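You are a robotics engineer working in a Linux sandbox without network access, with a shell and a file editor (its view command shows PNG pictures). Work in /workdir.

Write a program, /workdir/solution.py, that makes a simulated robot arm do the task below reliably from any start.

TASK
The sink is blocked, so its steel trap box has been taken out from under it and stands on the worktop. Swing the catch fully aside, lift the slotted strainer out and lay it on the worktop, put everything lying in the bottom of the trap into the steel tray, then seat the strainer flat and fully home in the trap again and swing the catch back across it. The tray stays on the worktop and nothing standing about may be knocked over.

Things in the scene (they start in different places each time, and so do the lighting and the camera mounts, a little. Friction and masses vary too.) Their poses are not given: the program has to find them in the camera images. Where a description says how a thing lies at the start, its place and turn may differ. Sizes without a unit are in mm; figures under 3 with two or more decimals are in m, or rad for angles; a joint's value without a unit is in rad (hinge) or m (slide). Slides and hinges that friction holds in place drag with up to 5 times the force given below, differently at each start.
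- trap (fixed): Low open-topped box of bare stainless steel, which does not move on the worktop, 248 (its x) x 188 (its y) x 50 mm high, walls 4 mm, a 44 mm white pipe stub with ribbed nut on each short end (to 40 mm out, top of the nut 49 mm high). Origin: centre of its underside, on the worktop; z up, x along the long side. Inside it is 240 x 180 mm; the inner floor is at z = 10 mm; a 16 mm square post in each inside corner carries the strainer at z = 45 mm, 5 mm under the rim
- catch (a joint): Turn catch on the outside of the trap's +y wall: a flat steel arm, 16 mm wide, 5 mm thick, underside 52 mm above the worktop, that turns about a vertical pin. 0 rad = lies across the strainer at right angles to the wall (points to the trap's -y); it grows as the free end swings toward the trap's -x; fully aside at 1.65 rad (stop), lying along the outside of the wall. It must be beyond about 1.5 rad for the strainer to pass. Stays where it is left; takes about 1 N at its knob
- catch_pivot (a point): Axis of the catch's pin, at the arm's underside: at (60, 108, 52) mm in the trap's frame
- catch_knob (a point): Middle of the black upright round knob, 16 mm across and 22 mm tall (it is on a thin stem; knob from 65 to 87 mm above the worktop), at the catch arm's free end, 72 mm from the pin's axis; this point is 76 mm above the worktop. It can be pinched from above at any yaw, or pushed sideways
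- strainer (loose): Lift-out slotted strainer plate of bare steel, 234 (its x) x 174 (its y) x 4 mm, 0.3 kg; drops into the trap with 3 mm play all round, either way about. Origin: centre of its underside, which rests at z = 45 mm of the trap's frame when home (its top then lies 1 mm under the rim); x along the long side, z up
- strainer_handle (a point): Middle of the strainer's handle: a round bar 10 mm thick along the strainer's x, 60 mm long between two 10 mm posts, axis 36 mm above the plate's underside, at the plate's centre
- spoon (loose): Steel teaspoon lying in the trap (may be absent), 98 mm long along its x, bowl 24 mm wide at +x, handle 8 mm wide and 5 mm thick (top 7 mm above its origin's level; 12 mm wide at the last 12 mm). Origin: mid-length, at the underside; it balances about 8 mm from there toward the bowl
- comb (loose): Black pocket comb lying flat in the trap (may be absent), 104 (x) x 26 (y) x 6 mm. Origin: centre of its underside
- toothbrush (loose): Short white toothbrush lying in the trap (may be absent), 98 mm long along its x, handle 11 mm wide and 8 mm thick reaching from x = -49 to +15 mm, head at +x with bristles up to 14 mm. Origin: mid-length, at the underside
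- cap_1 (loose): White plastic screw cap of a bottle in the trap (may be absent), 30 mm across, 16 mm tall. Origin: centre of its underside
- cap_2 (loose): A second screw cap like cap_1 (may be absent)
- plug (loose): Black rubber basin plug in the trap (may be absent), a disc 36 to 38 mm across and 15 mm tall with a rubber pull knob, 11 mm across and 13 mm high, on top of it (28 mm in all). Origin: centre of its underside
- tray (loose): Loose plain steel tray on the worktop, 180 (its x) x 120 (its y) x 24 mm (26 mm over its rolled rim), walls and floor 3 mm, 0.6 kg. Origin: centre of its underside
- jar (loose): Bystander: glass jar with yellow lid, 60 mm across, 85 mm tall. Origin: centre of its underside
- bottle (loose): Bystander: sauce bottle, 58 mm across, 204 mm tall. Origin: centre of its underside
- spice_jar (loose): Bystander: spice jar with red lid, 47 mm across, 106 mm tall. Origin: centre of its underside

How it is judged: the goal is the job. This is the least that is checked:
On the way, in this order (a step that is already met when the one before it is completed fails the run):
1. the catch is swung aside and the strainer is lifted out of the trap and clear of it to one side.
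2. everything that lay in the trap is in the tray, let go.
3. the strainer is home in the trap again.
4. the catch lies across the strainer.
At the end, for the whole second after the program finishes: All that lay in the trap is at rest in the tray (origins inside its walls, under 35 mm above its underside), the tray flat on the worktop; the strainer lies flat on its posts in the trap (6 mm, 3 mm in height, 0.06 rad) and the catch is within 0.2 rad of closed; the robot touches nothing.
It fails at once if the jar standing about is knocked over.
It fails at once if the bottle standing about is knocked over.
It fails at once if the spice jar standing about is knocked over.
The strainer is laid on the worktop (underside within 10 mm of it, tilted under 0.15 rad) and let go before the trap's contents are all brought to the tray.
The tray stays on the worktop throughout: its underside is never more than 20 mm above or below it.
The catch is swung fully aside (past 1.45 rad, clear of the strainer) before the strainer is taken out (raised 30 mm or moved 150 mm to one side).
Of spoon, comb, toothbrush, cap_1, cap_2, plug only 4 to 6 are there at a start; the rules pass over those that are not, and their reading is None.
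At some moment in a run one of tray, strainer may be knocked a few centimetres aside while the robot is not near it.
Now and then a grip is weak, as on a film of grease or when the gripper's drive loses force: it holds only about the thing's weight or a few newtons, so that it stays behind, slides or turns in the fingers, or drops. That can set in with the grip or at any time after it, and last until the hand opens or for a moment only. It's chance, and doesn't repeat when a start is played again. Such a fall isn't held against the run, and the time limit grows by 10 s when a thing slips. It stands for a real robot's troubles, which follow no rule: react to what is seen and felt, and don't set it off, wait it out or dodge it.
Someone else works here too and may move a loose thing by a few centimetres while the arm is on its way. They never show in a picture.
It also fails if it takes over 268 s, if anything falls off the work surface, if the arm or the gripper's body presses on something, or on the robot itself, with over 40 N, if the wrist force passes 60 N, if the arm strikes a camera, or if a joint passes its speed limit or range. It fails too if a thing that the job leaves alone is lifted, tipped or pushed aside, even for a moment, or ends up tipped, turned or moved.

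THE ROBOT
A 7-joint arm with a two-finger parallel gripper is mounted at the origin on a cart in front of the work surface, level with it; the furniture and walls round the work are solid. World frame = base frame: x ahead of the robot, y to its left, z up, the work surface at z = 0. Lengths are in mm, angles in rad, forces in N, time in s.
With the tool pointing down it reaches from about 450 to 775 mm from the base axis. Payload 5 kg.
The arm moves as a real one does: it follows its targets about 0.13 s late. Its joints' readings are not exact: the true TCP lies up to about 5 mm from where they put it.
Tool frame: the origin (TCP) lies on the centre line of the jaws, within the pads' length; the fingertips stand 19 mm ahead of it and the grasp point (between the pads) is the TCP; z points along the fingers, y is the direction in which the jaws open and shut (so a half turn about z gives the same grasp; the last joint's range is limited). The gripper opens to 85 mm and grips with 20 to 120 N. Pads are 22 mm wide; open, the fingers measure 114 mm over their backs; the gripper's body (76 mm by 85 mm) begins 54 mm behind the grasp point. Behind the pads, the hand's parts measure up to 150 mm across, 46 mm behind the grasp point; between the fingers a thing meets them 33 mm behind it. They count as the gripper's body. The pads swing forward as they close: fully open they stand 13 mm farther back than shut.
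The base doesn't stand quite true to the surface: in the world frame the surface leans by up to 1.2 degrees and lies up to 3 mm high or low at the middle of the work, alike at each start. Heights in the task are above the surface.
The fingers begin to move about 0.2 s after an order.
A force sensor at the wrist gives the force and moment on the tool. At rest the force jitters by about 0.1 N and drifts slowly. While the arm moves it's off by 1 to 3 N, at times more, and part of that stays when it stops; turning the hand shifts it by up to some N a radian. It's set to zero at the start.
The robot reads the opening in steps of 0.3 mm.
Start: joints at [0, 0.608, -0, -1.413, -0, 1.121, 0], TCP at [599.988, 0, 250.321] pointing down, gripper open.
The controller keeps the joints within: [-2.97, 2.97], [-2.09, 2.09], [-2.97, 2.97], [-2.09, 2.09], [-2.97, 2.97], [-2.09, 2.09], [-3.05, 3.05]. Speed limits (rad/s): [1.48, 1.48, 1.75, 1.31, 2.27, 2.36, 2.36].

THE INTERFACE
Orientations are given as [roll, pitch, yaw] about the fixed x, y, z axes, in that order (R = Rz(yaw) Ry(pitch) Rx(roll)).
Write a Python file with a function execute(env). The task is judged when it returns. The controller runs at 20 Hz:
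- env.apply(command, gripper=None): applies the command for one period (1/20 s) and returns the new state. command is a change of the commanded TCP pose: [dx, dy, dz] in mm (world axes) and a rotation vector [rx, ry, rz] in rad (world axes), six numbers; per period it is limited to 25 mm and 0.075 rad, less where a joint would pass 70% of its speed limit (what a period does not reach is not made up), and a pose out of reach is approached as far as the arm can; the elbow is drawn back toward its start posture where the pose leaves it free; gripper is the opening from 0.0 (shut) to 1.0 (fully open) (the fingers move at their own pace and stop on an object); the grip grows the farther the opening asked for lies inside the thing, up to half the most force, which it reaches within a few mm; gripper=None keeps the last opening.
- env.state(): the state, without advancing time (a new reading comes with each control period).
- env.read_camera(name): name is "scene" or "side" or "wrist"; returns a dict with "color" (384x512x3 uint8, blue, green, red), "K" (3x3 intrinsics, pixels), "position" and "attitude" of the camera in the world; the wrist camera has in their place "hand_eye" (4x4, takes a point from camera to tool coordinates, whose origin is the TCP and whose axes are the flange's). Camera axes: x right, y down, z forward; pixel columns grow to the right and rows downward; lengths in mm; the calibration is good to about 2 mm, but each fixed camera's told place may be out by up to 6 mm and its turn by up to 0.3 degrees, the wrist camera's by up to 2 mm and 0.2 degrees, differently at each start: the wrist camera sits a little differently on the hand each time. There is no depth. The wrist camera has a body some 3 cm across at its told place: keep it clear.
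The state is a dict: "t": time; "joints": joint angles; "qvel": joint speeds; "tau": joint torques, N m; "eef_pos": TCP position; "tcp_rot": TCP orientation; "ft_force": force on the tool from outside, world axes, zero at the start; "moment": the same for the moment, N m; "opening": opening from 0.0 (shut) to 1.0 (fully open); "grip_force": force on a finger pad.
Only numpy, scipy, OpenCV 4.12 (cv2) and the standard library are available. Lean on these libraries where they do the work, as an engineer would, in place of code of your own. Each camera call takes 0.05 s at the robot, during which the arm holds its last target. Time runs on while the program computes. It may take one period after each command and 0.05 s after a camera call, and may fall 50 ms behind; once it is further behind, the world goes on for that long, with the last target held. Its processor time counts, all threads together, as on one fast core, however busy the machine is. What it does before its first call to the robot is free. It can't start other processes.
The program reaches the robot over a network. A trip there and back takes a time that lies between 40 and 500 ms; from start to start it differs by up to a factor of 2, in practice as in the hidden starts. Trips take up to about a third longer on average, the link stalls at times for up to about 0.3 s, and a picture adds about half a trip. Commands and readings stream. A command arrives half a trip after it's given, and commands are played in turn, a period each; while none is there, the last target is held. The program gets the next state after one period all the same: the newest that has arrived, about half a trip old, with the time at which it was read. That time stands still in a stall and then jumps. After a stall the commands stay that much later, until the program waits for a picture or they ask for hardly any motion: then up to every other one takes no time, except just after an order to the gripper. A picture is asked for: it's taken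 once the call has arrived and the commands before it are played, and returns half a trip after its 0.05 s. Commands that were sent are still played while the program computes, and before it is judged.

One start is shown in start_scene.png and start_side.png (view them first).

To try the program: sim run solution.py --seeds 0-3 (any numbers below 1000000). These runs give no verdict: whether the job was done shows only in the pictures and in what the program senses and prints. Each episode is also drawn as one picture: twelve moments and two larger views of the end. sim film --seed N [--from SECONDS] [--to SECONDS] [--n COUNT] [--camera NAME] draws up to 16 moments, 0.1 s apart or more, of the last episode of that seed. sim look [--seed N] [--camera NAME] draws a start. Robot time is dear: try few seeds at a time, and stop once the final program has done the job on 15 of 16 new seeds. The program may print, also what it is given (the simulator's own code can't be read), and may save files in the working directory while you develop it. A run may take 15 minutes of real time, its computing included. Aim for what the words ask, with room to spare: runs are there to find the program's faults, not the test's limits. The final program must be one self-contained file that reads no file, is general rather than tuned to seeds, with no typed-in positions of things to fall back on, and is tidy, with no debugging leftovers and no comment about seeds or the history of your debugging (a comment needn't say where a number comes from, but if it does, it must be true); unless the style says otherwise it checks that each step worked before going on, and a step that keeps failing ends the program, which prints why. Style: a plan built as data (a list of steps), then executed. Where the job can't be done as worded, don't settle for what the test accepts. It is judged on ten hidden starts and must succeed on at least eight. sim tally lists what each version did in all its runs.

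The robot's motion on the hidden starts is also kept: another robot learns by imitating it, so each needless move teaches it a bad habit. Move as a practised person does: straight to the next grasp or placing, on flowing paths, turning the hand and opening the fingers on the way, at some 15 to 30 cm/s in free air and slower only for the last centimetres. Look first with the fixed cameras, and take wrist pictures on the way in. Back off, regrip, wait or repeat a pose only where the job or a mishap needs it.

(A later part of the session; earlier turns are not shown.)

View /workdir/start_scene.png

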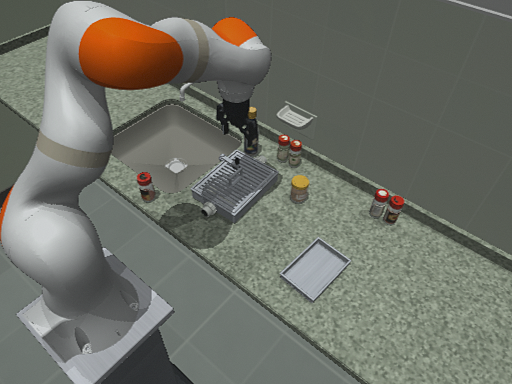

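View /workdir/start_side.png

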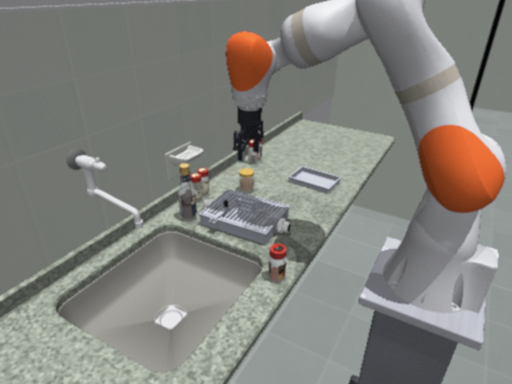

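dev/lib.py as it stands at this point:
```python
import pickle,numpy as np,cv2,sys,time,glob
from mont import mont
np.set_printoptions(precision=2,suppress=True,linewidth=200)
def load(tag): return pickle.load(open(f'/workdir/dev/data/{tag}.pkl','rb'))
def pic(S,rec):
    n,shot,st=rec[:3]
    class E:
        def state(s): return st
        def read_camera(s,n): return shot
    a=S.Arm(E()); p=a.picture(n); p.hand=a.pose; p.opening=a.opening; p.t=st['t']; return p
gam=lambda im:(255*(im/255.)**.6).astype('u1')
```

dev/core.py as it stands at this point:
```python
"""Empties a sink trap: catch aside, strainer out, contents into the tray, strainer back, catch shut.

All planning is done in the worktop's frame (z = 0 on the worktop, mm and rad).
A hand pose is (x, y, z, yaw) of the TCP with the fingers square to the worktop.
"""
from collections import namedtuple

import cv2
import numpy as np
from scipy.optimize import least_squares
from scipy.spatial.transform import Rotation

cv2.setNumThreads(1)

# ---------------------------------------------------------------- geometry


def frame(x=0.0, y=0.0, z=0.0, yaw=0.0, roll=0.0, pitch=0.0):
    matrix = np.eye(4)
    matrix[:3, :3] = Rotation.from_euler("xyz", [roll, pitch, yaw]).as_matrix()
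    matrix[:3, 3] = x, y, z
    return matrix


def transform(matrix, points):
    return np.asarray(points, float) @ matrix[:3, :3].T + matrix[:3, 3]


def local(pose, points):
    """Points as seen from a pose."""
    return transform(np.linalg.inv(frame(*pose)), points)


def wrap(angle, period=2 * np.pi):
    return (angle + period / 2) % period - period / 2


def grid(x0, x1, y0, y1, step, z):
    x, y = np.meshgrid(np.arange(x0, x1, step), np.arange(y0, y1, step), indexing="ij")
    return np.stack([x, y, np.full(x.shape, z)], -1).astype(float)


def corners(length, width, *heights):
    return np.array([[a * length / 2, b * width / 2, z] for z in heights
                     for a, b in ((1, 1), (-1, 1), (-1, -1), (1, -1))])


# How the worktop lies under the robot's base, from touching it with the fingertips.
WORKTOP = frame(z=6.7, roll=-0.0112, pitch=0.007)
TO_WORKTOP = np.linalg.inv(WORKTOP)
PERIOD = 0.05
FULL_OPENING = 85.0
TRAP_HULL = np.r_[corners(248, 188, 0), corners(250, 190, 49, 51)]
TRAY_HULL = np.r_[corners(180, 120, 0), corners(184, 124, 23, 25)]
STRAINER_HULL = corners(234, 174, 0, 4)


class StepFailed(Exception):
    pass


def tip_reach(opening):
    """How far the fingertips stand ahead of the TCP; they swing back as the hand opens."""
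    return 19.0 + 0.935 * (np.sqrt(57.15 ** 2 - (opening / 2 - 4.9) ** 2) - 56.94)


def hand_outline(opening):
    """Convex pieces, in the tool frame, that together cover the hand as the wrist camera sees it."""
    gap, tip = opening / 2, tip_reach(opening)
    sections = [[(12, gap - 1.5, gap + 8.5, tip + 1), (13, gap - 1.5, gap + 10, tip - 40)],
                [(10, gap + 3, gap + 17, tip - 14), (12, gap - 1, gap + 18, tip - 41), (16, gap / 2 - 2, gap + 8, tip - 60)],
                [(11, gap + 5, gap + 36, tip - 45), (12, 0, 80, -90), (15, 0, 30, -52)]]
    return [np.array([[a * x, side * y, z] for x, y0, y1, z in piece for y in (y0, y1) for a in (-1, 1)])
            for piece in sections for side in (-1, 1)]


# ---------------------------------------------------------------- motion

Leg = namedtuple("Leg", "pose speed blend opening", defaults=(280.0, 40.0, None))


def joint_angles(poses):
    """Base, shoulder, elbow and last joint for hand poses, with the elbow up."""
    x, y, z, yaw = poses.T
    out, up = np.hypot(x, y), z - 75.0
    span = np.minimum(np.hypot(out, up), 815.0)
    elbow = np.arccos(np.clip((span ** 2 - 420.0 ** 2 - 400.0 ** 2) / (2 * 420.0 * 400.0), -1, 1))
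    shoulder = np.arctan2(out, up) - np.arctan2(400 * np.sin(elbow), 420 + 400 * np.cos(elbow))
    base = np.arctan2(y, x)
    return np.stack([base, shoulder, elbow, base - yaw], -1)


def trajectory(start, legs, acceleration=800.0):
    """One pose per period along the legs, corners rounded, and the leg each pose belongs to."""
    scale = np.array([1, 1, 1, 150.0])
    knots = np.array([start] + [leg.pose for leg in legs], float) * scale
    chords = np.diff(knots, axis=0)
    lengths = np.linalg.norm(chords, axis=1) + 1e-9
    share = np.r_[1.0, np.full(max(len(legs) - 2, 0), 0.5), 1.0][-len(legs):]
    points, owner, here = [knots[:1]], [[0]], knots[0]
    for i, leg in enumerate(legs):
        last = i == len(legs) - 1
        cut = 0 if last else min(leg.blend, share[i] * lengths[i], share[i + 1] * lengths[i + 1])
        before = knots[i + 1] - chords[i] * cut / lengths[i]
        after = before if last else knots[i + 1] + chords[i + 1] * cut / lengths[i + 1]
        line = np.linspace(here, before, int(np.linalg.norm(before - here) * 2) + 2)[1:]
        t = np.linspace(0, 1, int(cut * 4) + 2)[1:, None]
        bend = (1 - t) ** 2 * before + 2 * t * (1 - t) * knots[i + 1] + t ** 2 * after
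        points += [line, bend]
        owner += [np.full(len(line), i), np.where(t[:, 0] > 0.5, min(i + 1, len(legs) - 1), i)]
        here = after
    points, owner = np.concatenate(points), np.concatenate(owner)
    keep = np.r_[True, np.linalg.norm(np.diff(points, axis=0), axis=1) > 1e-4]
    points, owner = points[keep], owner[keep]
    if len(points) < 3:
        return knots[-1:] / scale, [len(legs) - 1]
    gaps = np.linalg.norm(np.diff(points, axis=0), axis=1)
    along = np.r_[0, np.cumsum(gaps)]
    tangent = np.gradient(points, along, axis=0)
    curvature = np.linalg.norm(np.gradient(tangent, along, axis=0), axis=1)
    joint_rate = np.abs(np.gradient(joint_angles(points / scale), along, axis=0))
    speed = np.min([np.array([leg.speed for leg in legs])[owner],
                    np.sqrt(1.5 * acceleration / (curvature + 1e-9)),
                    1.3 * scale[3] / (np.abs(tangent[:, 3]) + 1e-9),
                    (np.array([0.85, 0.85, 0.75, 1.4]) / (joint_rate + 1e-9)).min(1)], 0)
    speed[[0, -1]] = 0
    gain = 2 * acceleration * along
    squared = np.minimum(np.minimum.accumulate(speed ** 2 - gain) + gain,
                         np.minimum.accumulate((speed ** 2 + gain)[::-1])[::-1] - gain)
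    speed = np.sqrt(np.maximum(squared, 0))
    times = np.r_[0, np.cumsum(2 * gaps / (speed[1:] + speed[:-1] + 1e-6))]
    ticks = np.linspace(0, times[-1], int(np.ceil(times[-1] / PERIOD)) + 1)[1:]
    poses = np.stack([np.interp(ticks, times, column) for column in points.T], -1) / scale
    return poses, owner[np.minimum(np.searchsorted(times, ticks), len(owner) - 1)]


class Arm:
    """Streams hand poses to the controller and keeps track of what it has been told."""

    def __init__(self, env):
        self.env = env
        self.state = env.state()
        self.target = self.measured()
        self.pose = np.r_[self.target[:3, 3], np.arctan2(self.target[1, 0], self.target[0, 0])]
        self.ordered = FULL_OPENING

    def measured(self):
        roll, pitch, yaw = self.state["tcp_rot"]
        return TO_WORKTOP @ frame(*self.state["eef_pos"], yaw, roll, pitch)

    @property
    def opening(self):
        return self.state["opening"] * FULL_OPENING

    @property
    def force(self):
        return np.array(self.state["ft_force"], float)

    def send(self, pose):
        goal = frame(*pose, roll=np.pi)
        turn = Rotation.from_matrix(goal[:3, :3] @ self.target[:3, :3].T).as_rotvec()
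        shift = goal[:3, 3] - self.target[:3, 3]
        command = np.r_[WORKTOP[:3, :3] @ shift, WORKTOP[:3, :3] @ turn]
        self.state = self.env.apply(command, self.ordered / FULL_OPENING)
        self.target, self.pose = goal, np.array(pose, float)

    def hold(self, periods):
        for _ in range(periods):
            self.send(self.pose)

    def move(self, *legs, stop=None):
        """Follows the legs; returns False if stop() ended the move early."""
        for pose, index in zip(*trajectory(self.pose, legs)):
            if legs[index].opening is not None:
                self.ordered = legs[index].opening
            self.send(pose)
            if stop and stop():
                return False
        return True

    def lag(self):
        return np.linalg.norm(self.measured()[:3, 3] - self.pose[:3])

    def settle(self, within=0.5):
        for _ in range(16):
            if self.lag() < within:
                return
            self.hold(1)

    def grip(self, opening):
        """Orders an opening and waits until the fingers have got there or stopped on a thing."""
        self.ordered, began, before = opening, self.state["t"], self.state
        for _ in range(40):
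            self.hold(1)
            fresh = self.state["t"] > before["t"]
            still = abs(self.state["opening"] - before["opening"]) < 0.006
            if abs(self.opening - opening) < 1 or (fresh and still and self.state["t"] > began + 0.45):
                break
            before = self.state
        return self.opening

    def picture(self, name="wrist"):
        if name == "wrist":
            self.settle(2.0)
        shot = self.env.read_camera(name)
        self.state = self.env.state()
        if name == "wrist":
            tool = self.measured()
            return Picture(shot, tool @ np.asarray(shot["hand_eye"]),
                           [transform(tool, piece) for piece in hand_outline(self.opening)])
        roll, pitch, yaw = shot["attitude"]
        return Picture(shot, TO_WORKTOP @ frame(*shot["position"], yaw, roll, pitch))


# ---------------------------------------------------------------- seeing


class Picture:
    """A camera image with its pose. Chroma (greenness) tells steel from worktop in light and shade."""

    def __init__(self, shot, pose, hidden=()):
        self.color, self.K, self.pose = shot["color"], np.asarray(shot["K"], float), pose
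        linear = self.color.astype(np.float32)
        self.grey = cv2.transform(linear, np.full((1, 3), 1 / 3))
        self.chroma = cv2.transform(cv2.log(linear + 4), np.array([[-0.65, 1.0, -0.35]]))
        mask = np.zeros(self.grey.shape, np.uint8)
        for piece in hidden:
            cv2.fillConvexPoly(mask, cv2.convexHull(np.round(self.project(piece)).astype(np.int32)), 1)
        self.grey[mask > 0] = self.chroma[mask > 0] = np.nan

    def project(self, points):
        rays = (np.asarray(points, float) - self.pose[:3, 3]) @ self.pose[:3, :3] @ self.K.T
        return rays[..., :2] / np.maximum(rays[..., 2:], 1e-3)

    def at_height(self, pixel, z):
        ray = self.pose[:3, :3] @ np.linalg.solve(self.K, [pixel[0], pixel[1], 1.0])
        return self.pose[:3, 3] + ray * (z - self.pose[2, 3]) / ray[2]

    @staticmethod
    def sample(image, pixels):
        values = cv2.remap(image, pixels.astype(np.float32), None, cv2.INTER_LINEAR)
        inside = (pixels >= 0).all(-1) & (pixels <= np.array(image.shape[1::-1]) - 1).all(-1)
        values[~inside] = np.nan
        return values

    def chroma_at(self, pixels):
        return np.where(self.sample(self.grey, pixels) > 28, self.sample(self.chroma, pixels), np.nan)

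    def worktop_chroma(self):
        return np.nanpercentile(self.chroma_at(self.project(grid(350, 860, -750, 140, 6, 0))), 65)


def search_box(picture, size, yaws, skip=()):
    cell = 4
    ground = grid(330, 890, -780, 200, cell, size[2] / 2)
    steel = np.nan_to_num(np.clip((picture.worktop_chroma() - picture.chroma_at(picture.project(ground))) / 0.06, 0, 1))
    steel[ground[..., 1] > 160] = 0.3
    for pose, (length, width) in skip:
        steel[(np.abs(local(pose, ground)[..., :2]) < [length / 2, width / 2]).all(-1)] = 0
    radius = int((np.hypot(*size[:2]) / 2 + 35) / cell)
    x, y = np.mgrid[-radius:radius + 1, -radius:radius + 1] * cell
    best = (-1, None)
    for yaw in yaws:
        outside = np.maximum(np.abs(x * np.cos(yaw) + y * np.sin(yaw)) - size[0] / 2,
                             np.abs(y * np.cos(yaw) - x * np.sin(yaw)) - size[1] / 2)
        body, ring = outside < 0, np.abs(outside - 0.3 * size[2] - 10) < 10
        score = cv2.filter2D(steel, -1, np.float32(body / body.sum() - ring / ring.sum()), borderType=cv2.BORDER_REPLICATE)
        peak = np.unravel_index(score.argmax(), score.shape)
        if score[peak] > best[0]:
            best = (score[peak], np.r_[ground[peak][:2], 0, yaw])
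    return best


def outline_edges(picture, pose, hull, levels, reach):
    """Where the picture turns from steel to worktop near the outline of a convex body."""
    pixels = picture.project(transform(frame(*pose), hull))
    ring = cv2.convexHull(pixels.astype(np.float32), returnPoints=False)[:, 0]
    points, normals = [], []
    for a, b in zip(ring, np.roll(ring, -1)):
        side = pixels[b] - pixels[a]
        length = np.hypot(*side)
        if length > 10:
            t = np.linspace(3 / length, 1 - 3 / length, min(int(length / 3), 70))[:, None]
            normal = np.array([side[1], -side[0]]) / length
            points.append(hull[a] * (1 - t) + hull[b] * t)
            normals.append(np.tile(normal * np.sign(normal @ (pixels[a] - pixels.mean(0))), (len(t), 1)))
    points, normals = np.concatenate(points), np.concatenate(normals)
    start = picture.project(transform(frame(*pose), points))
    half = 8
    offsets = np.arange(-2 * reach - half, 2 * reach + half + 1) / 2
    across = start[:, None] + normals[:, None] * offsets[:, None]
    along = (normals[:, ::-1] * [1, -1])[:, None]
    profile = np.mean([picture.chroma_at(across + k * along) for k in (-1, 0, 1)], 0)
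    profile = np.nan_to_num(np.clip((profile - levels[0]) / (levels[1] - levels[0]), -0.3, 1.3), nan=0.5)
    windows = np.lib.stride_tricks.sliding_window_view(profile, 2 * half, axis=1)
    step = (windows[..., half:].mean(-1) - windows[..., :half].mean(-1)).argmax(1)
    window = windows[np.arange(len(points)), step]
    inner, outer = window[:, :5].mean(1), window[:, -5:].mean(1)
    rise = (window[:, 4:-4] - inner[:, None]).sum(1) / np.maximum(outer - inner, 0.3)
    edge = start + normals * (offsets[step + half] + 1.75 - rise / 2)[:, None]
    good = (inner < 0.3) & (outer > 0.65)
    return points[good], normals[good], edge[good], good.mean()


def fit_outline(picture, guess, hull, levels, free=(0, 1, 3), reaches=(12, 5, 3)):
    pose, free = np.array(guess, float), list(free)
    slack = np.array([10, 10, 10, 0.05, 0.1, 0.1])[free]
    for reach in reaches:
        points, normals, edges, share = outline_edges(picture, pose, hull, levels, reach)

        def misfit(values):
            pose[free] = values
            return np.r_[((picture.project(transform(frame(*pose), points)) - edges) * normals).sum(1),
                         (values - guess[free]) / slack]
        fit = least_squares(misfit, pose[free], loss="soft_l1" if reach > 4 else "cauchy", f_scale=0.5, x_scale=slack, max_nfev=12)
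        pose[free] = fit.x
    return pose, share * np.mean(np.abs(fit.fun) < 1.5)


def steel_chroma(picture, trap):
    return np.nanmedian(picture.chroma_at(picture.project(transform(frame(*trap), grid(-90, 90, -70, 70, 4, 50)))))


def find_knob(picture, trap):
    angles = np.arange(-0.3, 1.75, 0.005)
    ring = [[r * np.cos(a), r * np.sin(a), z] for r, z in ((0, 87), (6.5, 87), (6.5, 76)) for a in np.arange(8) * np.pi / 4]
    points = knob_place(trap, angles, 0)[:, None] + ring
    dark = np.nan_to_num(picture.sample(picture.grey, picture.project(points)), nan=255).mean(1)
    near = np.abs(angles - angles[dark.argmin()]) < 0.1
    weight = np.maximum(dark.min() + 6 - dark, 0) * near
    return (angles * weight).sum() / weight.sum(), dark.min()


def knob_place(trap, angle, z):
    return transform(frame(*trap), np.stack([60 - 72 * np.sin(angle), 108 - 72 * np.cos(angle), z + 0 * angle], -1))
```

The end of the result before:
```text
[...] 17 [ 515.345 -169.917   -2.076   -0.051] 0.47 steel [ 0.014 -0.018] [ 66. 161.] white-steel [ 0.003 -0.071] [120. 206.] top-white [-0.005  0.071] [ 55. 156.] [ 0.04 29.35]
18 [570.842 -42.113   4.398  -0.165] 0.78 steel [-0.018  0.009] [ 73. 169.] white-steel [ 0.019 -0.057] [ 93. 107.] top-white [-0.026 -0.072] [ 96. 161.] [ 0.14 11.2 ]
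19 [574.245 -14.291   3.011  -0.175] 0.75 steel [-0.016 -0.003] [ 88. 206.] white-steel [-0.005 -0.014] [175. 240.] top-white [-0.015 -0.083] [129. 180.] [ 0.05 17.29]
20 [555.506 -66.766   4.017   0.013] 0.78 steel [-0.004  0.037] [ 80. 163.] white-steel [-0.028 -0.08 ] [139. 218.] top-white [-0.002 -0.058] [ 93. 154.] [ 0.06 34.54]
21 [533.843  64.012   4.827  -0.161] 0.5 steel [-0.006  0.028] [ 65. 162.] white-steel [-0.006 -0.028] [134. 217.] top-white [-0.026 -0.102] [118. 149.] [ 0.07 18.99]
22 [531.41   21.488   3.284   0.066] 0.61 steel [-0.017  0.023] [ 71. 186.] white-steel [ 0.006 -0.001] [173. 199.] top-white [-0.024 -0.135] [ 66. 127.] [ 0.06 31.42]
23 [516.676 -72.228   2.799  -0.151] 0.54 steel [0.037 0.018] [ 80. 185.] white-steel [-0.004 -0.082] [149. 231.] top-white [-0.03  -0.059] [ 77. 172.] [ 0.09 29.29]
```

```bash
cd /workdir/dev; cat > t11.py <<'E'
from lib import *
import core as S
from scipy.optimize import least_squares
def hull(r,zc,e=0):
    return np.concatenate([S.corners(248,188,0)]+[S.corners(244+2*e+2*r*np.cos(a),184+2*e+2*r*np.cos(a),zc+r*np.sin(a)) for a in (-.5,0,.5,1.)])
obs=[]
def add(p,tr,LW,s):
    tr,q=S.fit_outline(p,tr,S.TRAP_HULL,LW,(0,1,2,3));pts,n,e,_=S.outline_edges(p,tr,S.TRAP_HULL,LW,3);obs.append((p,tr,pts,n,e,s));return tr
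for s in range(24):
    d=load(f'start_{s}');sc,sd,w=[pic(S,(c,d[c],d['state'])) for c in('scene','side','wrist')]
    _,t0=S.search_box(sc,(248,188,50),np.arange(-.5,.51,.06))
    LS=S.steel_chroma(sc,t0),sc.worktop_chroma();LW=S.steel_chroma(w,t0),w.worktop_chroma()
    t0,_=S.fit_outline(sc,t0,S.TRAP_HULL,LS);tr=add(w,t0,LW,s)
    if s==3:
        for rec in load('ex2_3')['pics'][3:]:
            if rec[0]=='wrist' and rec[2]['opening']>.2 and rec[2]['eef_pos'][1]>-200: add(pic(S,rec),tr,LW,'x')
for o in obs:
    p,tr,pts,n,e,s=o
    def res(x):
        P=pts.copy();top=P[:,2]>45
        P[top,0]*=1+x[3]/125;P[top,1]*=1+x[3]/95
        return ((p.project(S.transform(S.frame(x[0],x[1],0,x[2]),P))-e)*n).sum(1)
    f=least_squares(res,[tr[0],tr[1],tr[3],0],loss='cauchy',f_scale=.5);print(s,p.hand,f.x,round(tr[2],1),np.median(abs(f.fun)).round(2))
r=load('ex2_3');p=pic(S,r['pics'][13]);mont([gam(p.color)],1,'o.png',6,(180,40,400,140))
E
python3 t11.py 2>&1 | grep -v Warn
```

```text
0 [598.27  -2.77 247.8   -0.  ] [ 543.53 -117.59   -0.19   -1.31] -2.1 0.17
1 [598.26  -2.77 247.8   -0.  ] [552.04 -61.66   0.18   1.19] 3.2 0.14
2 [598.27  -2.77 247.8   -0.  ] [573.77 -41.2   -0.16   0.94] 2.8 0.11
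3 [598.27  -2.77 247.8   -0.  ] [597.75 -28.51   0.04   1.19] 3.5 0.08
x [655.4   10.06 150.08   1.27] [597.61 -29.67   0.04   1.04] 1.8 0.15
x [587.75 -19.69 159.92   0.04] [596.9  -28.76   0.04   1.06] 2.6 0.09
x [577.27 -29.29 219.97   0.04] [597.72 -28.01   0.04   1.22] 3.4 0.1
x [596.09   1.5  170.19  -1.53] [597.48 -29.36   0.02   0.65] 1.1 0.19
x [667.14 -25.79 110.05  -1.53] [-88525.83  82908.53      0.04  86087.34] 3.7 0.11
x [597.57 -28.36 110.04  -1.53] [597.26 -30.42   0.04   0.51] 0.7 0.13
x [527.5  -30.92 110.02  -1.53] [597.35 -30.     0.04   0.93] 1.3 0.15
4 [598.27  -2.77 247.8   -0.  ] [564.32 -30.75  -0.16   0.44] 1.3 0.08
5 [598.27  -2.77 247.8   -0.  ] [618.85 -25.22  -0.08   0.69] 2.0 0.13
6 [598.27  -2.78 247.8   -0.  ] [569.5   48.17  -0.05   1.69] 4.8 0.1
7 [598.26  -2.78 247.79  -0.  ] [588.78  21.38  -0.1    1.25] 3.9 0.12
8 [598.27  -2.78 247.8   -0.  ] [ 546.4  -110.1     0.12    0.97] 1.5 0.11
9 [598.27  -2.77 247.81  -0.  ] [599.2  -10.78   0.11   1.2 ] 3.6 0.14
10 [598.27  -2.77 247.8   -0.  ] [568.92 -99.79  -0.13   0.01] -2.1 0.46
11 [598.26  -2.77 247.79  -0.  ] [619.05 -40.59  -0.19   0.97] 2.9 0.16
12 [598.27  -2.77 247.8   -0.  ] [590.7   18.84  -0.13   1.42] 4.4 0.14
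13 [598.27  -2.77 247.8   -0.  ] [616.37 -33.18  -0.09   1.37] 4.1 0.16
14 [598.27  -2.78 247.8   -0.  ] [530.7  -47.17   0.15   1.1 ] 3.6 0.19
15 [598.27  -2.78 247.8   -0.  ] [508.68 -42.35  -0.18   1.41] 4.7 0.14
16 [598.26  -2.77 247.79  -0.  ] [587.45 -34.37  -0.06   1.4 ] 4.2 0.14
17 [598.27  -2.78 247.8   -0.  ] [ 515.51 -169.37   -0.05   -1.37] -2.1 0.12
18 [598.26  -2.77 247.8   -0.  ] [569.59 -42.98  -0.17   1.46] 4.4 0.12
19 [598.27  -2.78 247.8   -0.  ] [573.46 -14.61  -0.18   0.99] 3.0 0.13
20 [598.27  -2.78 247.8   -0.  ] [554.13 -67.88   0.01   1.36] 4.0 0.11
21 [598.27  -2.77 247.8   -0.  ] [533.61  64.36  -0.16   1.44] 4.8 0.1
22 [598.27  -2.77 247.79  -0.  ] [531.28  21.6    0.07   0.99] 3.3 0.15
23 [598.26  -2.77 247.8   -0.  ] [516.52 -72.37  -0.15   1.69] 2.8 0.09
```

```bash
cd /workdir/dev; python3 - <<'E'
s=open('core.py').read()
s=s.replace("corners(250, 190, 49, 51)","corners(252, 192, 49, 51)")
s=s[:s.index("# ---------------------------------------------------------------- seeing")]
s=s.replace('''    def picture(self, name="wrist"):''','''    def picture(self, name="wrist", levels=None):''')
open('part1.py','w').write(s)
E
cat > part2.py <<'E'
# ---------------------------------------------------------------- seeing


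class Picture:
    """A camera image with its pose. Chroma (greenness) tells steel from worktop in light and shade."""

    def __init__(self, shot, pose, hidden=()):
        self.color, self.K, self.pose = shot["color"], np.asarray(shot["K"], float), pose
        linear = self.color.astype(np.float32)
        self.grey = cv2.transform(linear, np.full((1, 3), 1 / 3))
        self.chroma = cv2.transform(cv2.log(linear + 4), np.array([[-0.65, 1.0, -0.35]]))
        self.chroma[self.grey < 28] = np.nan
        self.levels = None
        self.hide(hidden)

    def hide(self, bodies):
        mask = np.zeros(self.grey.shape, np.uint8)
        for body in bodies:
            pixels = np.clip(np.round(self.project(body)), -5000, 5000).astype(np.int32)
            cv2.fillConvexPoly(mask, cv2.convexHull(pixels), 1)
        self.grey[mask > 0] = self.chroma[mask > 0] = np.nan

    def project(self, points):
        rays = (np.asarray(points, float) - self.pose[:3, 3]) @ (self.pose[:3, :3] @ self.K.T)
        return rays[..., :2] / np.maximum(rays[..., 2:], 1.0)

    def at_height(self, pixel, z):
        ray = self.pose[:3, :3] @ np.linalg.solve(self.K, [pixel[0], pixel[1], 1.0])
        return self.pose[:3, 3] + ray * (z - self.pose[2, 3]) / ray[2]

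    @staticmethod
    def sample(image, pixels):
        return cv2.remap(image, pixels.astype(np.float32), None, cv2.INTER_LINEAR,
                         borderMode=cv2.BORDER_CONSTANT, borderValue=np.nan)

    def measure_levels(self, trap=None):
        """Chroma of the steel (read off the trap once that is known) and of the worktop."""
        worktop = np.nanpercentile(self.sample(self.chroma, self.project(grid(350, 860, -750, 140, 6, 0))), 70)
        steel = worktop - 0.06
        if trap is not None:
            lid = transform(frame(*trap), grid(-90, 90, -70, 70, 4, 50))
            steel = np.nanmedian(self.sample(self.chroma, self.project(lid)))
        self.levels = steel, worktop
        return self.levels

    def greenness(self, pixels):
        """0 on steel, 1 on the worktop, 0.5 where the picture says nothing."""
        steel, worktop = self.levels
        return np.nan_to_num(np.clip((self.sample(self.chroma, pixels) - steel) / (worktop - steel), -0.3, 1.3), nan=0.5)


def search_box(picture, size, area, yaws, skip=()):
    """Rough pose of a steel box: the best rectangle of steel ringed by worktop, centred within area."""
    cell = 4
    radius = int((np.hypot(*size[:2]) / 2 + 35) / cell)
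    x0, x1, y0, y1 = np.add(area, np.array([-1, 1, -1, 1]) * radius * cell)
    ground = grid(x0, x1, y0, y1, cell, size[2] / 2)
    steel = 1 - np.clip(picture.greenness(picture.project(ground)), 0, 1)
    steel[(ground[..., 1] > WORK_AREA[3] + 25) | (ground[..., 0] < WORK_AREA[0] - 10)] = 0.3
    for pose, length, width in skip:
        steel[(np.abs(local(pose, ground)[..., :2]) < [length / 2, width / 2]).all(-1)] = 0.3
    x, y = np.mgrid[-radius:radius + 1, -radius:radius + 1] * cell
    best, pose = -1, None
    for yaw in yaws:
        outside = box_distance(x * np.cos(yaw) + y * np.sin(yaw), y * np.cos(yaw) - x * np.sin(yaw),
                               size[0] / 2, size[1] / 2)
        body, ring = outside < 0, np.abs(outside - 0.3 * size[2] - 10) < 10
        score = cv2.matchTemplate(steel, np.float32(body / body.sum() - ring / ring.sum()), cv2.TM_CCORR)
        if score.max() > best:
            i, j = np.unravel_index(score.argmax(), score.shape)
            best, pose = score.max(), np.r_[ground[i + radius, j + radius, :2], 0, yaw]
    return pose


def outline_edges(picture, pose, hull, reach):
    """Where the picture turns from steel to worktop, within reach pixels of a convex body's outline."""
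    pixels = picture.project(transform(frame(*pose), hull))
    ring = cv2.convexHull(pixels.astype(np.float32), returnPoints=False)[:, 0]
    points, normals = [], []
    for a, b in zip(ring, np.roll(ring, -1)):
        side = pixels[b] - pixels[a]
        length = np.hypot(*side)
        if length > 10:
            t = np.linspace(3 / length, 1 - 3 / length, min(int(length / 3), 70))[:, None]
            normal = np.array([side[1], -side[0]]) / length
            points.append(hull[a] * (1 - t) + hull[b] * t)
            normals.append(np.tile(normal * np.sign(normal @ (pixels[a] - pixels.mean(0))), (len(t), 1)))
    points, normals = np.concatenate(points), np.concatenate(normals)
    start = picture.project(transform(frame(*pose), points))
    half = 8
    offsets = np.arange(-2 * reach - half, 2 * reach + half + 1) / 2
    across = start[:, None] + normals[:, None] * offsets[:, None]
    along = (normals[:, ::-1] * [1, -1])[:, None]
    profile = np.mean([picture.greenness(across + k * along) for k in (-1, 0, 1)], 0)
    windows = np.lib.stride_tricks.sliding_window_view(profile, 2 * half, axis=1)
    step = (windows[..., half:].mean(-1) - windows[..., :half].mean(-1)).argmax(1)
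    window = windows[np.arange(len(points)), step]
    inner, outer = window[:, :5].mean(1), window[:, -5:].mean(1)
    rise = (window[:, 4:-4] - inner[:, None]).sum(1) / np.maximum(outer - inner, 0.3)
    edges = start + normals * (offsets[step + half] + 1.75 - rise / 2)[:, None]
    good = (inner < 0.3) & (outer > 0.65)
    return points[good], normals[good], edges[good]


def fit_outline(picture, guess, hull, free=(0, 1, 3), reaches=(10, 5, 3)):
    """Refines a pose on the body's outline. Also returns how many edge points bear out its weaker direction."""
    guess, free = np.array(guess, float), list(free)
    pose, slack = guess.copy(), np.array([10, 10, 10, 0.05, 0.1, 0.1])[free]
    for reach in reaches:
        points, normals, edges = outline_edges(picture, pose, hull, reach)

        def misfit(values):
            pose[free] = values
            return np.r_[((picture.project(transform(frame(*pose), points)) - edges) * normals).sum(1),
                         (values - guess[free]) / slack]

        fit = least_squares(misfit, pose[free], loss="soft_l1" if reach > 4 else "cauchy", f_scale=0.5,
                            x_scale=slack, max_nfev=15, xtol=1e-4, ftol=1e-3)
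        pose[free] = fit.x
    agreeing = normals[np.abs(fit.fun[:len(normals)]) < 1.2]
    return pose, np.linalg.eigvalsh(agreeing.T @ agreeing)[0]


def knob_place(trap, angle, z=0.0):
    angle = np.asarray(angle, float)
    return transform(frame(*trap), np.stack([60 - 72 * np.sin(angle), 108 - 72 * np.cos(angle), z + 0 * angle], -1))


def catch_angle(picture, trap):
    """The angle at which the black knob stands out most from what is round it."""
    angles = np.arange(-0.3, 1.8, 0.005)
    turn = np.arange(12) * np.pi / 6

    def brightness(radius, *heights):
        ring = [[radius * np.cos(a), radius * np.sin(a), z] for z in heights for a in turn]
        values = picture.sample(picture.grey, picture.project(knob_place(trap, angles)[:, None] + ring))
        return np.log(np.nan_to_num(values, nan=110) + 10)

    dark = np.c_[brightness(7, 85, 76, 67), brightness(3, 85, 76, 67)].mean(1)
    contrast = np.median(brightness(17, 76), axis=1) - dark
    best = contrast.argmax()
    if contrast[best] < 0.2:
        raise StepFailed("the catch's knob is not to be seen")
    weight = np.maximum(dark[best] + 0.1 - dark, 0) * (np.abs(angles - angles[best]) < 0.12)
    return (angles * weight).sum() / weight.sum()


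def coloured_lids(picture, hues, saturation, z):
    """(x, y, width) of the patches of one colour, taken to lie at height z."""
    hue, strength, value = cv2.split(cv2.cvtColor(picture.color, cv2.COLOR_BGR2HSV))
    mask = np.isin(hue, hues) & (strength > saturation) & (value > 40)
    _, _, stats, centres = cv2.connectedComponentsWithStats(mask.astype(np.uint8))
    lids = []
    for stat, centre in zip(stats[1:], centres[1:]):
        point = picture.at_height(centre, z)
        depth = (point - picture.pose[:3, 3]) @ picture.pose[:3, 2]
        if 20 < stat[cv2.CC_STAT_AREA] < 700 and 320 < point[0] < 900 and abs(point[1]) < 700:
            lids.append([point[0], point[1], stat[cv2.CC_STAT_WIDTH] * depth / picture.K[0, 0]])
    return np.reshape(lids, (-1, 3))


def find_bystanders(scene, side):
    """The jars and the bottle as posts, found by their yellow and red lids."""
    yellow, red = np.arange(16, 31), np.r_[0:6, 173:180]
    jars = [lid for lid in coloured_lids(scene, yellow, 110, 77) if lid[2] > 45]
    if not jars:
        raise StepFailed("the jar is not to be seen")
    jar = min(jars, key=lambda lid: abs(lid[2] - 60))
    jar_seen = side.at_height(side.project([jar[0], jar[1], 77]), 185)
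    bottles = [lid for lid in coloured_lids(side, yellow, 95, 185)
               if 15 < lid[2] < 42 and np.hypot(*(lid[:2] - jar_seen[:2])) > 50]
    if not bottles:
        raise StepFailed("the bottle is not to be seen")
    bottle = min(bottles, key=lambda lid: lid[1])
    posts = [[*jar[:2], 31, 85], [*bottle[:2], 34, 150], [*bottle[:2], 23, 204]]
    for picture in (scene, side):
        for x, y, width in coloured_lids(picture, red, 140, 96):
            if 30 < width < 75 and all(np.hypot(x - post[0], y - post[1]) > 30 for post in posts[3:]):
                posts.append([x, y, 25, 106])
    return np.array(posts)


# ---------------------------------------------------------------- room to move
# An obstacle is a set of upright posts, one per row: x, y, radius, height of the top.


def fence(pose, length, width, radius, top):
    ends = corners(length, width, top)
    line = np.concatenate([np.linspace(a, b, int(np.linalg.norm(b - a) / 8), endpoint=False)
                           for a, b in zip(ends, np.roll(ends, -1, 0))])
    return posts_at(pose, np.insert(line, 2, radius, axis=1))


def posts_at(pose, posts):
    posts = np.array(posts, float)
    posts[:, [0, 1, 3]] = transform(frame(*pose), posts[:, [0, 1, 3]])
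    return posts


def offsets_from(poses, posts):
    """Each post's place in the frame of each pose."""
    poses = np.atleast_2d(poses)
    dx, dy = posts[:, 0] - poses[:, :1], posts[:, 1] - poses[:, 1:2]
    cos, sin = np.cos(poses[:, 3:4]), np.sin(poses[:, 3:4])
    return dx * cos + dy * sin, dy * cos - dx * sin, posts[:, 3] - poses[:, 2:3]


def gap_to(sideways, rise):
    """Distance to a post that is so far off sideways and whose top is so far above the part's underside."""
    return np.where(rise < 0, np.hypot(np.maximum(sideways, 0), rise), sideways)


def hand_clearance(poses, opening, posts):
    x, y, rise = offsets_from(poses, posts)
    tip, gap = tip_reach(opening), opening / 2
    tiers = [(0, 11, gap + 8), (12, 11, gap + 14.5), (38, 12, gap + 19), (43, 19, gap + 33),
             (60, 20, max(gap + 33, 55)), (72, 39, max(gap + 33, 68))]
    gaps = [gap_to(box_distance(x, y, half_x, half_y) - posts[:, 2], rise + tip - height)
            for height, half_x, half_y in tiers]
    camera_and_wrist = [(77, 24, 22, 102), (45, 14, 25, 110), (0, 0, 55, 140), (0, 0, 90, 200)]
    gaps += [gap_to(np.hypot(x - cx, y - cy) - radius - posts[:, 2], rise - height)
             for cx, cy, radius, height in camera_and_wrist]
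    return np.min(gaps, axis=(0, 2))


def plate_clearance(poses, posts):
    x, y, rise = offsets_from(poses, posts)
    return gap_to(box_distance(x, y, 117, 87) - posts[:, 2], rise).min(1)


def along(*poses):
    return np.concatenate([np.linspace(a, b, 12) for a, b in zip(poses, poses[1:])])


def above(pose, z):
    return np.array([pose[0], pose[1], z, pose[3]])


def place(pose, x, y, z, yaw=0.0):
    """A hand pose given in the frame of a thing that lies flat."""
    return np.r_[transform(frame(*pose), [x, y, z]), pose[3] + yaw]


def turnable(pose):
    return abs(np.arctan2(pose[1], pose[0]) - pose[3]) < 2.85


E
cat > part3.py <<'E'
# ---------------------------------------------------------------- the job


class Job:
    def __init__(self, env):
        self.arm = Arm(env)
        self.levels = {}
        self.trap = self.tray = self.strainer = self.bystanders = self.catch = None
        self.scene_error = np.zeros(2)

    # ---- what is where

    def look(self, name="wrist"):
        picture = self.arm.picture(name)
        picture.levels = self.levels.get(name)
        if name == "scene":
            picture.pose[:2, 3] -= self.scene_error
        return picture

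    def trap_posts(self, knob=True):
        parts = [[a * 112, b * 82, 11.5, 45] for a in (-1, 1) for b in (-1, 1)]
        parts += [[-144, 0, 28, 49], [144, 0, 28, 49], [60, 108, 14, 64]]
        posts = np.r_[fence(self.trap, 244, 184, 4, 52), posts_at(self.trap, parts)]
        return np.r_[posts, [[*knob_place(self.trap, self.catch)[:2], 8, 87]]] if knob else posts

    def tray_posts(self):
        return fence(self.tray, 177, 117, 3.5, 26)

    def obstacles(self):
        handle = posts_at(self.strainer, [[x, 0, 6, 41] for x in range(-35, 36, 10)])
        return np.r_[self.trap_posts(), self.tray_posts(), handle, self.bystanders]

    def find_tray(self, picture):
        x, y, _, yaw = self.tray
        rough = search_box(picture, TRAY_SIZE, (x - 60, x + 60, y - 60, y + 60), yaw + np.arange(-0.4, 0.41, 0.1),
                           [(self.trap, 256, 196)])
        pose, support = fit_outline(picture, rough, TRAY_HULL)
        if support > 8:
            self.tray = pose
        return support > 8

    def survey(self):
        scene, side, wrist = self.look("scene"), self.look("side"), self.look()
        scene.measure_levels()
        rough = search_box(scene, TRAP_SIZE, (430, 720, -300, 150), np.arange(-0.6, 0.61, 0.08))
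        self.levels = {"scene": scene.measure_levels(rough), "wrist": wrist.measure_levels(rough)}
        from_afar, _ = fit_outline(scene, rough, TRAP_HULL)
        self.trap, support = fit_outline(wrist, from_afar, TRAP_HULL, reaches=(14, 5, 3))
        if support < 15:
            raise StepFailed("the trap is not to be seen")
        error = from_afar[:2] - self.trap[:2]
        scene.pose[:2, 3] -= error
        self.scene_error += error
        rough = search_box(scene, TRAY_SIZE, (400, 760, -650, 100), np.arange(0, np.pi, 0.12), [(self.trap, 330, 220)])
        self.tray, support = fit_outline(scene, rough, TRAY_HULL)
        if support < 8:
            raise StepFailed("the tray is not to be seen")
        self.bystanders = find_bystanders(scene, side)
        self.catch = catch_angle(wrist, self.trap)
        self.strainer = above(self.trap, SEAT)

    # ---- getting about

    def travel(self, goal, opening=None, then=(), hanging=0.0, stop=None):
        """Up, across and down in one move, as low as the things in between allow."""
        arm, posts = self.arm, self.obstacles()
        posts[:, 3] += hanging
        widest = max(arm.opening, opening or 0)
        for height in np.arange(max(min(arm.pose[2], goal[2]), 50), 270, 8):
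            up, over = above(arm.pose, max(height, arm.pose[2])), above(goal, max(height, goal[2]))
            if hand_clearance(along(up, over), widest, posts).min() > 18:
                break
        legs = [Leg(up, 220, 30)] if up[2] > arm.pose[2] + 1 else []
        legs += [Leg(over, opening=opening)]
        legs += [Leg(goal, 220, 20)] if over[2] > goal[2] + 1 else []
        return arm.move(*legs, *then, stop=stop)

    def lower(self, goal, limit=14.0, speed=60.0):
        """Down to the goal, slowly at the end. Backs off and fails if something is in the way."""
        arm, rest = self.arm, self.arm.force
        blocked = lambda: np.linalg.norm(arm.force - rest) > limit
        legs = [Leg(above(goal, goal[2] + rise), pace, 20) for rise, pace in ((40, 220), (12, 160))
                if arm.pose[2] > goal[2] + rise + 5]
        if not arm.move(*legs, Leg(goal, speed), stop=blocked):
            arm.recoil()
            raise StepFailed("something was in the way on going down")

    # ---- the catch

    def swing_catch(self, end):
        arm, start = self.arm, self.catch
        angles = np.linspace(start, end, 20)

        def arc(way):
            yaws = self.trap[3] + np.interp(angles, (0, CATCH_ASIDE), way[:2])
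            return np.c_[knob_place(self.trap, angles, 92), yaws]

        room = [min(hand_clearance(arc(way), 28, self.bystanders).min(), 14) for way in KNOB_HOLDS]
        way = KNOB_HOLDS[int(np.argmax(room))]
        poses = arc(way)
        self.travel(above(poses[0], 128), 28, then=[Leg(above(poses[0], 108), 160), Leg(poses[0], 80)])
        arm.grip(way[2])
        arm.move(*[Leg(pose, 150, 5) for pose in poses[1:]], stop=lambda: np.linalg.norm(arm.force) > 35)
        arm.grip(27)
        self.catch = end

    def open_catch(self):
        self.swing_catch(CATCH_ASIDE + 0.04)

    def view_trap(self):
        self.travel(place(self.trap, 0, 0, 145), 36)
        picture = self.look()
        self.catch = catch_angle(picture, self.trap)
        return picture

    def catch_is_aside(self):
        picture = self.view_trap()
        pose, support = fit_outline(picture, self.trap, TRAP_HULL, reaches=(5, 3))
        print("trap", self.trap, pose, support, "catch", self.catch)
        return self.catch > 1.55

    # ---- the strainer

    def choose_site(self):
        """The nearest free piece of worktop with room to spare, off the way from trap to tray if it can be."""
        sites = np.array([[x, y, 0, self.trap[3] + turn] for x in range(430, 720, 12) for y in range(-660, 0, 12)
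                          for turn in np.arange(-1.5, 1.51, 0.25)])
        cos, sin = np.abs(np.cos(sites[:, 3])), np.abs(np.sin(sites[:, 3]))
        reach, edge = np.hypot(sites[:, 0], sites[:, 1]), sites[:, 0] - 117 * cos - 87 * sin - WORK_AREA[0]
        near = [np.hypot(*(sites[:, :2] - pose[:2]).T) for pose in (self.trap, self.tray)]
        keep = (reach > 480) & (reach < 765) & (edge > 0) & (near[0] > 190) & (near[1] > 155)
        sites, reach, edge, way = sites[keep], reach[keep], edge[keep], near[0][keep]
        loose = plate_clearance(sites, np.r_[self.tray_posts()[::2], self.bystanders])
        fixed = plate_clearance(sites, self.trap_posts()[::2])
        crossed = plate_clearance(sites, np.c_[along(self.trap, self.tray)[:, :2], np.full((12, 2), 20)]) < 0
        cost = (way + 80 * np.abs(sites[:, 3] - self.trap[3]) + 250 * crossed + 12 * np.maximum(50 - loose, 0)
                + 12 * np.maximum(25 - fixed, 0) + 5 * np.maximum(reach - 730, 0) + 4 * np.maximum(25 - edge, 0))
        cost[np.minimum(loose, fixed) < 10] = np.inf
        if not np.isfinite(cost).any():
            raise StepFailed("there is no free place for the strainer")
        i = cost.argmin()
        print("site", sites[i], loose[i], fixed[i], crossed[i], reach[i], edge[i])
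        return sites[i]

    def carry_strainer(self, goal):
        """Carries the plate to goal, round the things standing about or, failing that, over them."""
        arm = self.arm
        for height in (CARRY, 125, 160):
            up, over = above(arm.pose, height), above(goal, max(height, goal[2] + GRASP))
            inward = np.r_[-(up[:2] + over[:2]) / np.linalg.norm(up[:2] + over[:2]), 0, 0]
            routes = [[up, over]] + [[up, up + share * (over - up) + inward * bow, over]
                                     for bow in (30, 60, 90, 120) for share in (0.5, 0.3, 0.7, 0.12, 0.88)]
            routes = [route for route in routes if np.hypot(*along(*route)[:, :2].T).min() > 440]
            room = [min(plate_clearance(along(*route) - [0, 0, GRASP + 15, 0], self.bystanders).min(), 20) for route in routes]
            if max(room) > 12:
                break
        route = routes[int(np.argmax(room))]
        print("route", height, max(room), len(route))
        clear = [Leg(above(arm.pose, arm.pose[2] + 14), 70)]
        legs = clear + [Leg(route[0], 200, 16)] + [Leg(pose, 250, 60) for pose in route[1:]]
        return arm.move(*legs, stop=lambda: arm.opening < 3)

    def strainer_in_hand(self):
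        guess = np.r_[self.arm.pose - [0, 0, GRASP, 0], 0, 0]
        pose, support = fit_outline(self.look(), guess, STRAINER_HULL, range(6), (14, 6, 3))
        print("in hand", np.round(pose - guess, 3), support)
        return pose

    def lay_strainer(self):
        arm = self.arm
        self.lower(place(self.strainer, 0, 0, GRASP))
        arm.ordered = 0
        arm.hold(1)
        self.find_tray(self.look("scene"))
        site = self.choose_site()
        arm.grip(0)
        self.carry_strainer(site)
        held = self.strainer_in_hand()
        self.lower(above(site, GRASP + 0.8), speed=40)
        arm.grip(28)
        self.strainer = site


def execute(env):
    np.set_printoptions(precision=3, suppress=True)
    job = Job(env); arm = job.arm
    job.survey(); print(job.trap, job.tray, job.catch, job.bystanders[:, :2].round().tolist(), arm.state['t'])
    job.open_catch(); assert job.catch_is_aside()
    job.lay_strainer()
    job.travel(place(job.trap, -10, -35, 165, np.pi / 2), 30); job.look(); job.look('scene')
    for x in (-60, 60):
        job.travel(place(job.trap, x, -55, 85, np.pi / 2), 30); job.look()
    job.travel(place(job.trap, 0, 30, 85, np.pi / 2), 30); job.look()
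    job.travel(place(job.trap, 32, -60, 90, np.pi / 2), 0); arm.hold(4)
    job.travel(place(job.tray, -30, 0, 100, wrap(1.0-job.tray[3],np.pi)*0+wrap(job.tray[3]-.8,np.pi)+.8-job.tray[3]), 0); print(job.tray, job.find_tray(job.look()), job.tray)
    pose = place(job.tray, 0, 0, 25); pose[3] = arm.pose[3]
    job.lower(pose); arm.hold(6); f0 = arm.force
    while arm.pose[2] > 17 and (arm.force - f0)[2] < 2: arm.send(arm.pose - [0, 0, .1, 0])
    print('touch tray', arm.measured()[:3, 3] - [0, 0, 22], arm.force - f0)
    arm.recoil()
E
python3 - <<'E'
s=open('/workdir/dev/part1.py').read()
s=s.replace(', levels=None):','):')
s=s.replace('''def corners(''','''def box_distance(x, y, half_x, half_y):
    """Signed distance of points from a centred rectangle."""
    x, y = np.abs(x) - half_x, np.abs(y) - half_y
    return np.hypot(np.maximum(x, 0), np.maximum(y, 0)) + np.minimum(np.maximum(x, y), 0)


def corners(''')
s=s.replace('''TRAP_HULL =''','''WORK_AREA = 340, 870, -800, 135
TRAP_SIZE, TRAY_SIZE, STRAINER_SIZE = (248, 188, 50), (180, 120, 26), (234, 174, 4)
SEAT, GRASP, CARRY = 45.0, 37.0, 115.0
CATCH_ASIDE = 1.65
KNOB_HOLDS = (1.3, 0.15, 18.5), (-1.57, -1.57, 15.3), (1.57, 1.57, 15.3)
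TRAP_HULL =''')
s=s.replace('''    def lag(self):''','''    def recoil(self):
        """Straight back up from where the hand really is."""
        height = self.measured()[2, 3] + 4
        while self.pose[2] < height:
            self.send(self.pose + [0, 0, min(10, height - self.pose[2] + 0.1), 0])
        self.move(Leg(self.pose + [0, 0, 20, 0]))

    def lag(self):''')
open('/workdir/dev/part1.py','w').write(s)
E
cat part1.py part2.py part3.py > ex3.py
cat > t12.py <<'E'
from lib import *
import ex3 as S
for s in range(24):
    d=load(f'start_{s}')
    class E:
        def state(s): return d['state']
        def read_camera(s,n): return d[n]
    j=S.Job(E());t=time.process_time()
    try: j.survey()
    except S.StepFailed as e: print(s,e);continue
    t1=time.process_time()
    print(s,j.trap,j.tray,round(j.catch,2),j.bystanders[[0,1,*range(3,len(j.bystanders))],:2].round().astype(int).tolist(),round(t1-t,2))
    ang=np.linspace(0,1.69,20)
    print('   ',[S.hand_clearance(np.c_[S.knob_place(j.trap,ang,92),j.trap[3]+np.interp(ang,(0,1.65),w[:2])],28,j.bystanders).min().round() for w in S.KNOB_HOLDS],end=' ')
    j.catch=1.65;t1=time.process_time();site=j.choose_site();t2=time.process_time()
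    j.arm.pose=S.place(j.strainer,0,0,37);j.arm.move=lambda *a,**k:0;print('    ',round(t2-t1,2),end=' ');j.carry_strainer(site)
E
python3 t12.py
```

```text
0 [ 541.29 -117.08    0.     -0.19] [ 573.04 -336.84    0.      2.9 ] 0.13 [[761, -68], [766, 89], [829, -27], [828, -81], [417, 230], [816, -424], [824, -473]] 0.09
    [np.float64(77.0), np.float64(78.0), np.float64(78.0)] site [ 490.   -528.      0.     -0.19] 50.764460809925936 230.25642564244993 False 720.3360326958523 18.774881430164612
     0.02 route 115.0 20 2
1 [551.54 -61.76   0.     0.18] [ 555.32 -454.07    0.      1.56] 0.06 [[750, -127], [751, 113], [825, -25], [826, -76], [392, 349], [819, -419], [826, -467]] 0.08
    [np.float64(88.0), np.float64(83.0), np.float64(83.0)] site [ 706.   -264.      0.     -0.07] 17.78186163824921 18.847235886985906 False 753.7453150766511 243.47692193808598
     0.02 route 160 20 2
2 [573.73 -41.18   0.    -0.16] [ 585.08 -309.82    0.      1.98] 0.09 [[676, -217], [760, 101], [827, -26], [826, -79], [380, 382], [816, -422], [825, -470]] 0.08
    [np.float64(56.0), np.float64(67.0), np.float64(67.0)] site [ 490.   -540.      0.     -0.16] 45.879331146218675 322.78697915856674 False 729.1776189653657 20.557187820306012
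     0.02 route 115.0 20 3
3 [597.86 -28.57   0.     0.04] [ 503.38 -319.08    0.      2.13] 0.02 [[698, -224], [774, 103], [827, -24], [826, -76], [393, 339], [820, -418], [828, -467]] 0.08
    [np.float64(49.0), np.float64(39.0), np.float64(39.0)] site [ 478.   -564.      0.      0.04] 47.450261839852345 347.6941208716356 False 739.310489577958 17.899725524556175
     0.02 route 115.0 20 3
4 [563.87 -30.37   0.    -0.16] [ 546.61 -307.54    0.      0.31] 0.1 [[711, -278], [702, 115], [830, -21], [828, -76], [384, 236], [821, -419], [829, -468]] 0.1
    [np.float64(9.0), np.float64(23.0), np.float64(23.0)] site [ 490.   -540.      0.     -0.16] 55.5073424148234 331.86422101882613 False 729.1776189653657 20.41962274077696
     0.02 route 115.0 20 2
5 [618.57 -25.16   0.    -0.08] [ 558.64 -431.34    0.      0.01] 0.01 [[668, -270], [769, 104], [828, -24], [827, -78], [515, 126], [820, -420], [829, -468]] 0.12
    [np.float64(34.0), np.float64(33.0), np.float64(33.0)] site [ 478.   -228.      0.     -0.08] 44.485151204782994 30.959211448369217 True 529.5922960164734 14.089188106504707
     0.03 route 115.0 20 3
6 [570.07  47.5    0.    -0.05] [ 561.57 -293.35    0.      2.79] 0.16 [[737, -244], [792, 72], [831, -24], [829, -80], [396, 376], [822, -423], [829, -472]] 0.08
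    [np.float64(53.0), np.float64(58.0), np.float64(58.0)] site [ 514.  -492.     0.    -0.3] 50.213975156508326 332.4068863969361 False 711.5195007868723 36.658714421559694
     0.02 route 115.0 20 2
7 [588.97  21.35   0.    -0.1 ] [ 523.05 -309.8     0.      1.52] 0.06 [[747, -176], [780, 84], [827, -24], [824, -79], [399, 134], [815, -421], [823, -470]] 0.08
    [np.float64(21.0), np.float64(22.0), np.float64(22.0)] site [ 490.  -540.     0.    -0.1] 50.142459489558235 385.62060469234524 False 729.1776189653657 24.545147544123495
     0.02 route 115.0 20 2
8 [ 546.38 -110.11    0.      0.12] [ 586.06 -359.03    0.      2.25] 0.13 [[700, -284], [719, 17], [829, -21], [828, -76], [429, 193], [820, -418], [830, -468]] 0.08
    [np.float64(38.0), np.float64(32.0), np.float64(32.0)] site [ 490.   -552.      0.     -0.88] 46.87421851663217 190.79416590664457 False 738.1083931239368 8.493601128702835
     0.01 route 115.0 20 3
9 [599.33 -10.81   0.     0.11] [ 499.8  -424.17    0.      2.42] 0.13 [[683, -201], [755, 133], [831, -23], [829, -79], [414, 329], [819, -423], [827, -471]] 0.08
    [np.float64(44.0), np.float64(32.0), np.float64(32.0)] site [ 478.   -216.      0.     -0.14] 15.18157920135799 11.396176054549699 True 524.5378918629235 10.313386874184346
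     0.02 route 115.0 20 3
10 [ 568.16 -100.41    0.     -0.14] [ 531.46 -367.14    0.      1.86] 0.08 [[653, -286], [781, 102], [830, -21], [829, -77], [378, 225], [819, -421], [827, -470]] 0.08
    [np.float64(99.0), np.float64(110.0), np.float64(109.0)] site [ 478.   -588.      0.     -0.14] 30.813662796031366 312.3240736264653 False 757.7783317039357 10.262541454807888
     0.01 route 115.0 20 3
11 [619.03 -40.59   0.    -0.19] [ 493.36 -272.13    0.      1.38] 0.03 [[667, -207], [761, 112], [825, -25], [824, -79], [395, 292], [817, -420], [826, -469]] 0.09
    [np.float64(11.0), np.float64(25.0), np.float64(25.0)] site [ 514.   -516.      0.     -0.19] 56.574958989061685 303.61671514883625 False 728.3213576437258 42.9876301487177
     0.04 route 160 20 2
12 [591.    18.76   0.    -0.13] [ 519.79 -239.55    0.      1.18] 0.07 [[687, -167], [802, 62], [829, -25], [826, -79], [442, 164], [820, -420], [827, -469]] 0.08
    [np.float64(35.0), np.float64(42.0), np.float64(42.0)] site [ 502.   -480.      0.     -0.13] 49.682602971687544 323.03584104156994 False 694.553093722863 34.872462535622105
     0.03 route 115.0 20 3
13 [616.62 -33.29   0.    -0.09] [ 619.51 -268.51    0.      2.24] 0.02 [[758, -251], [788, 125], [827, -27], [828, -78], [497, 125], [820, -422], [828, -471]] 0.08
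    [np.float64(52.0), np.float64(49.0), np.float64(49.0)] site [ 502.   -504.      0.     -0.09] 50.43151998782167 296.3360042811668 False 711.3508276511668 37.405128467781196
     0.02 route 115.0 20 2
14 [530.69 -47.15   0.     0.15] [ 611.69 -328.07    0.      2.82] 0.07 [[678, -224], [720, 103], [829, -21], [829, -80], [496, 125], [818, -422], [827, -471]] 0.08
    [np.float64(5.0), np.float64(18.0), np.float64(18.0)] site [ 502.  -528.     0.    -0.1] 52.200761802230765 272.95008117750734 False 728.5519885361648 36.717602499287295
     0.02 route 115.0 20 3
15 [508.65 -42.29   0.    -0.18] [ 567.85 -345.27    0.      0.7 ] 0.07 [[748, -254], [719, 95], [829, -22], [826, -77], [390, 307], [814, -420], [823, -468]] 0.08
    [np.float64(78.0), np.float64(78.0), np.float64(78.0)] site [ 478.   -576.      0.     -0.18] 47.100976547853634 347.6648003853938 False 748.5051770028047 7.400953073746507
     0.02 route 115.0 20 2
16 [587.69 -34.51   0.    -0.06] [ 515.37 -417.8     0.      2.25] 0.11 [[745, -261], [797, 79], [829, -24], [826, -79], [425, 158], [817, -420], [825, -470]] 0.09
    [np.float64(63.0), np.float64(56.0), np.float64(56.0)] 
Traceback (most recent call last):
  File "/workdir/dev/t12.py", line 15, in <module>
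    j.catch=1.65;t1=time.process_time();site=j.choose_site();t2=time.process_time()
                                             ~~~~~~~~~~~~~^^
  File "/workdir/dev/ex3.py", line 619, in choose_site
    raise StepFailed("there is no free place for the strainer")
ex3.StepFailed: there is no free place for the strainer
```

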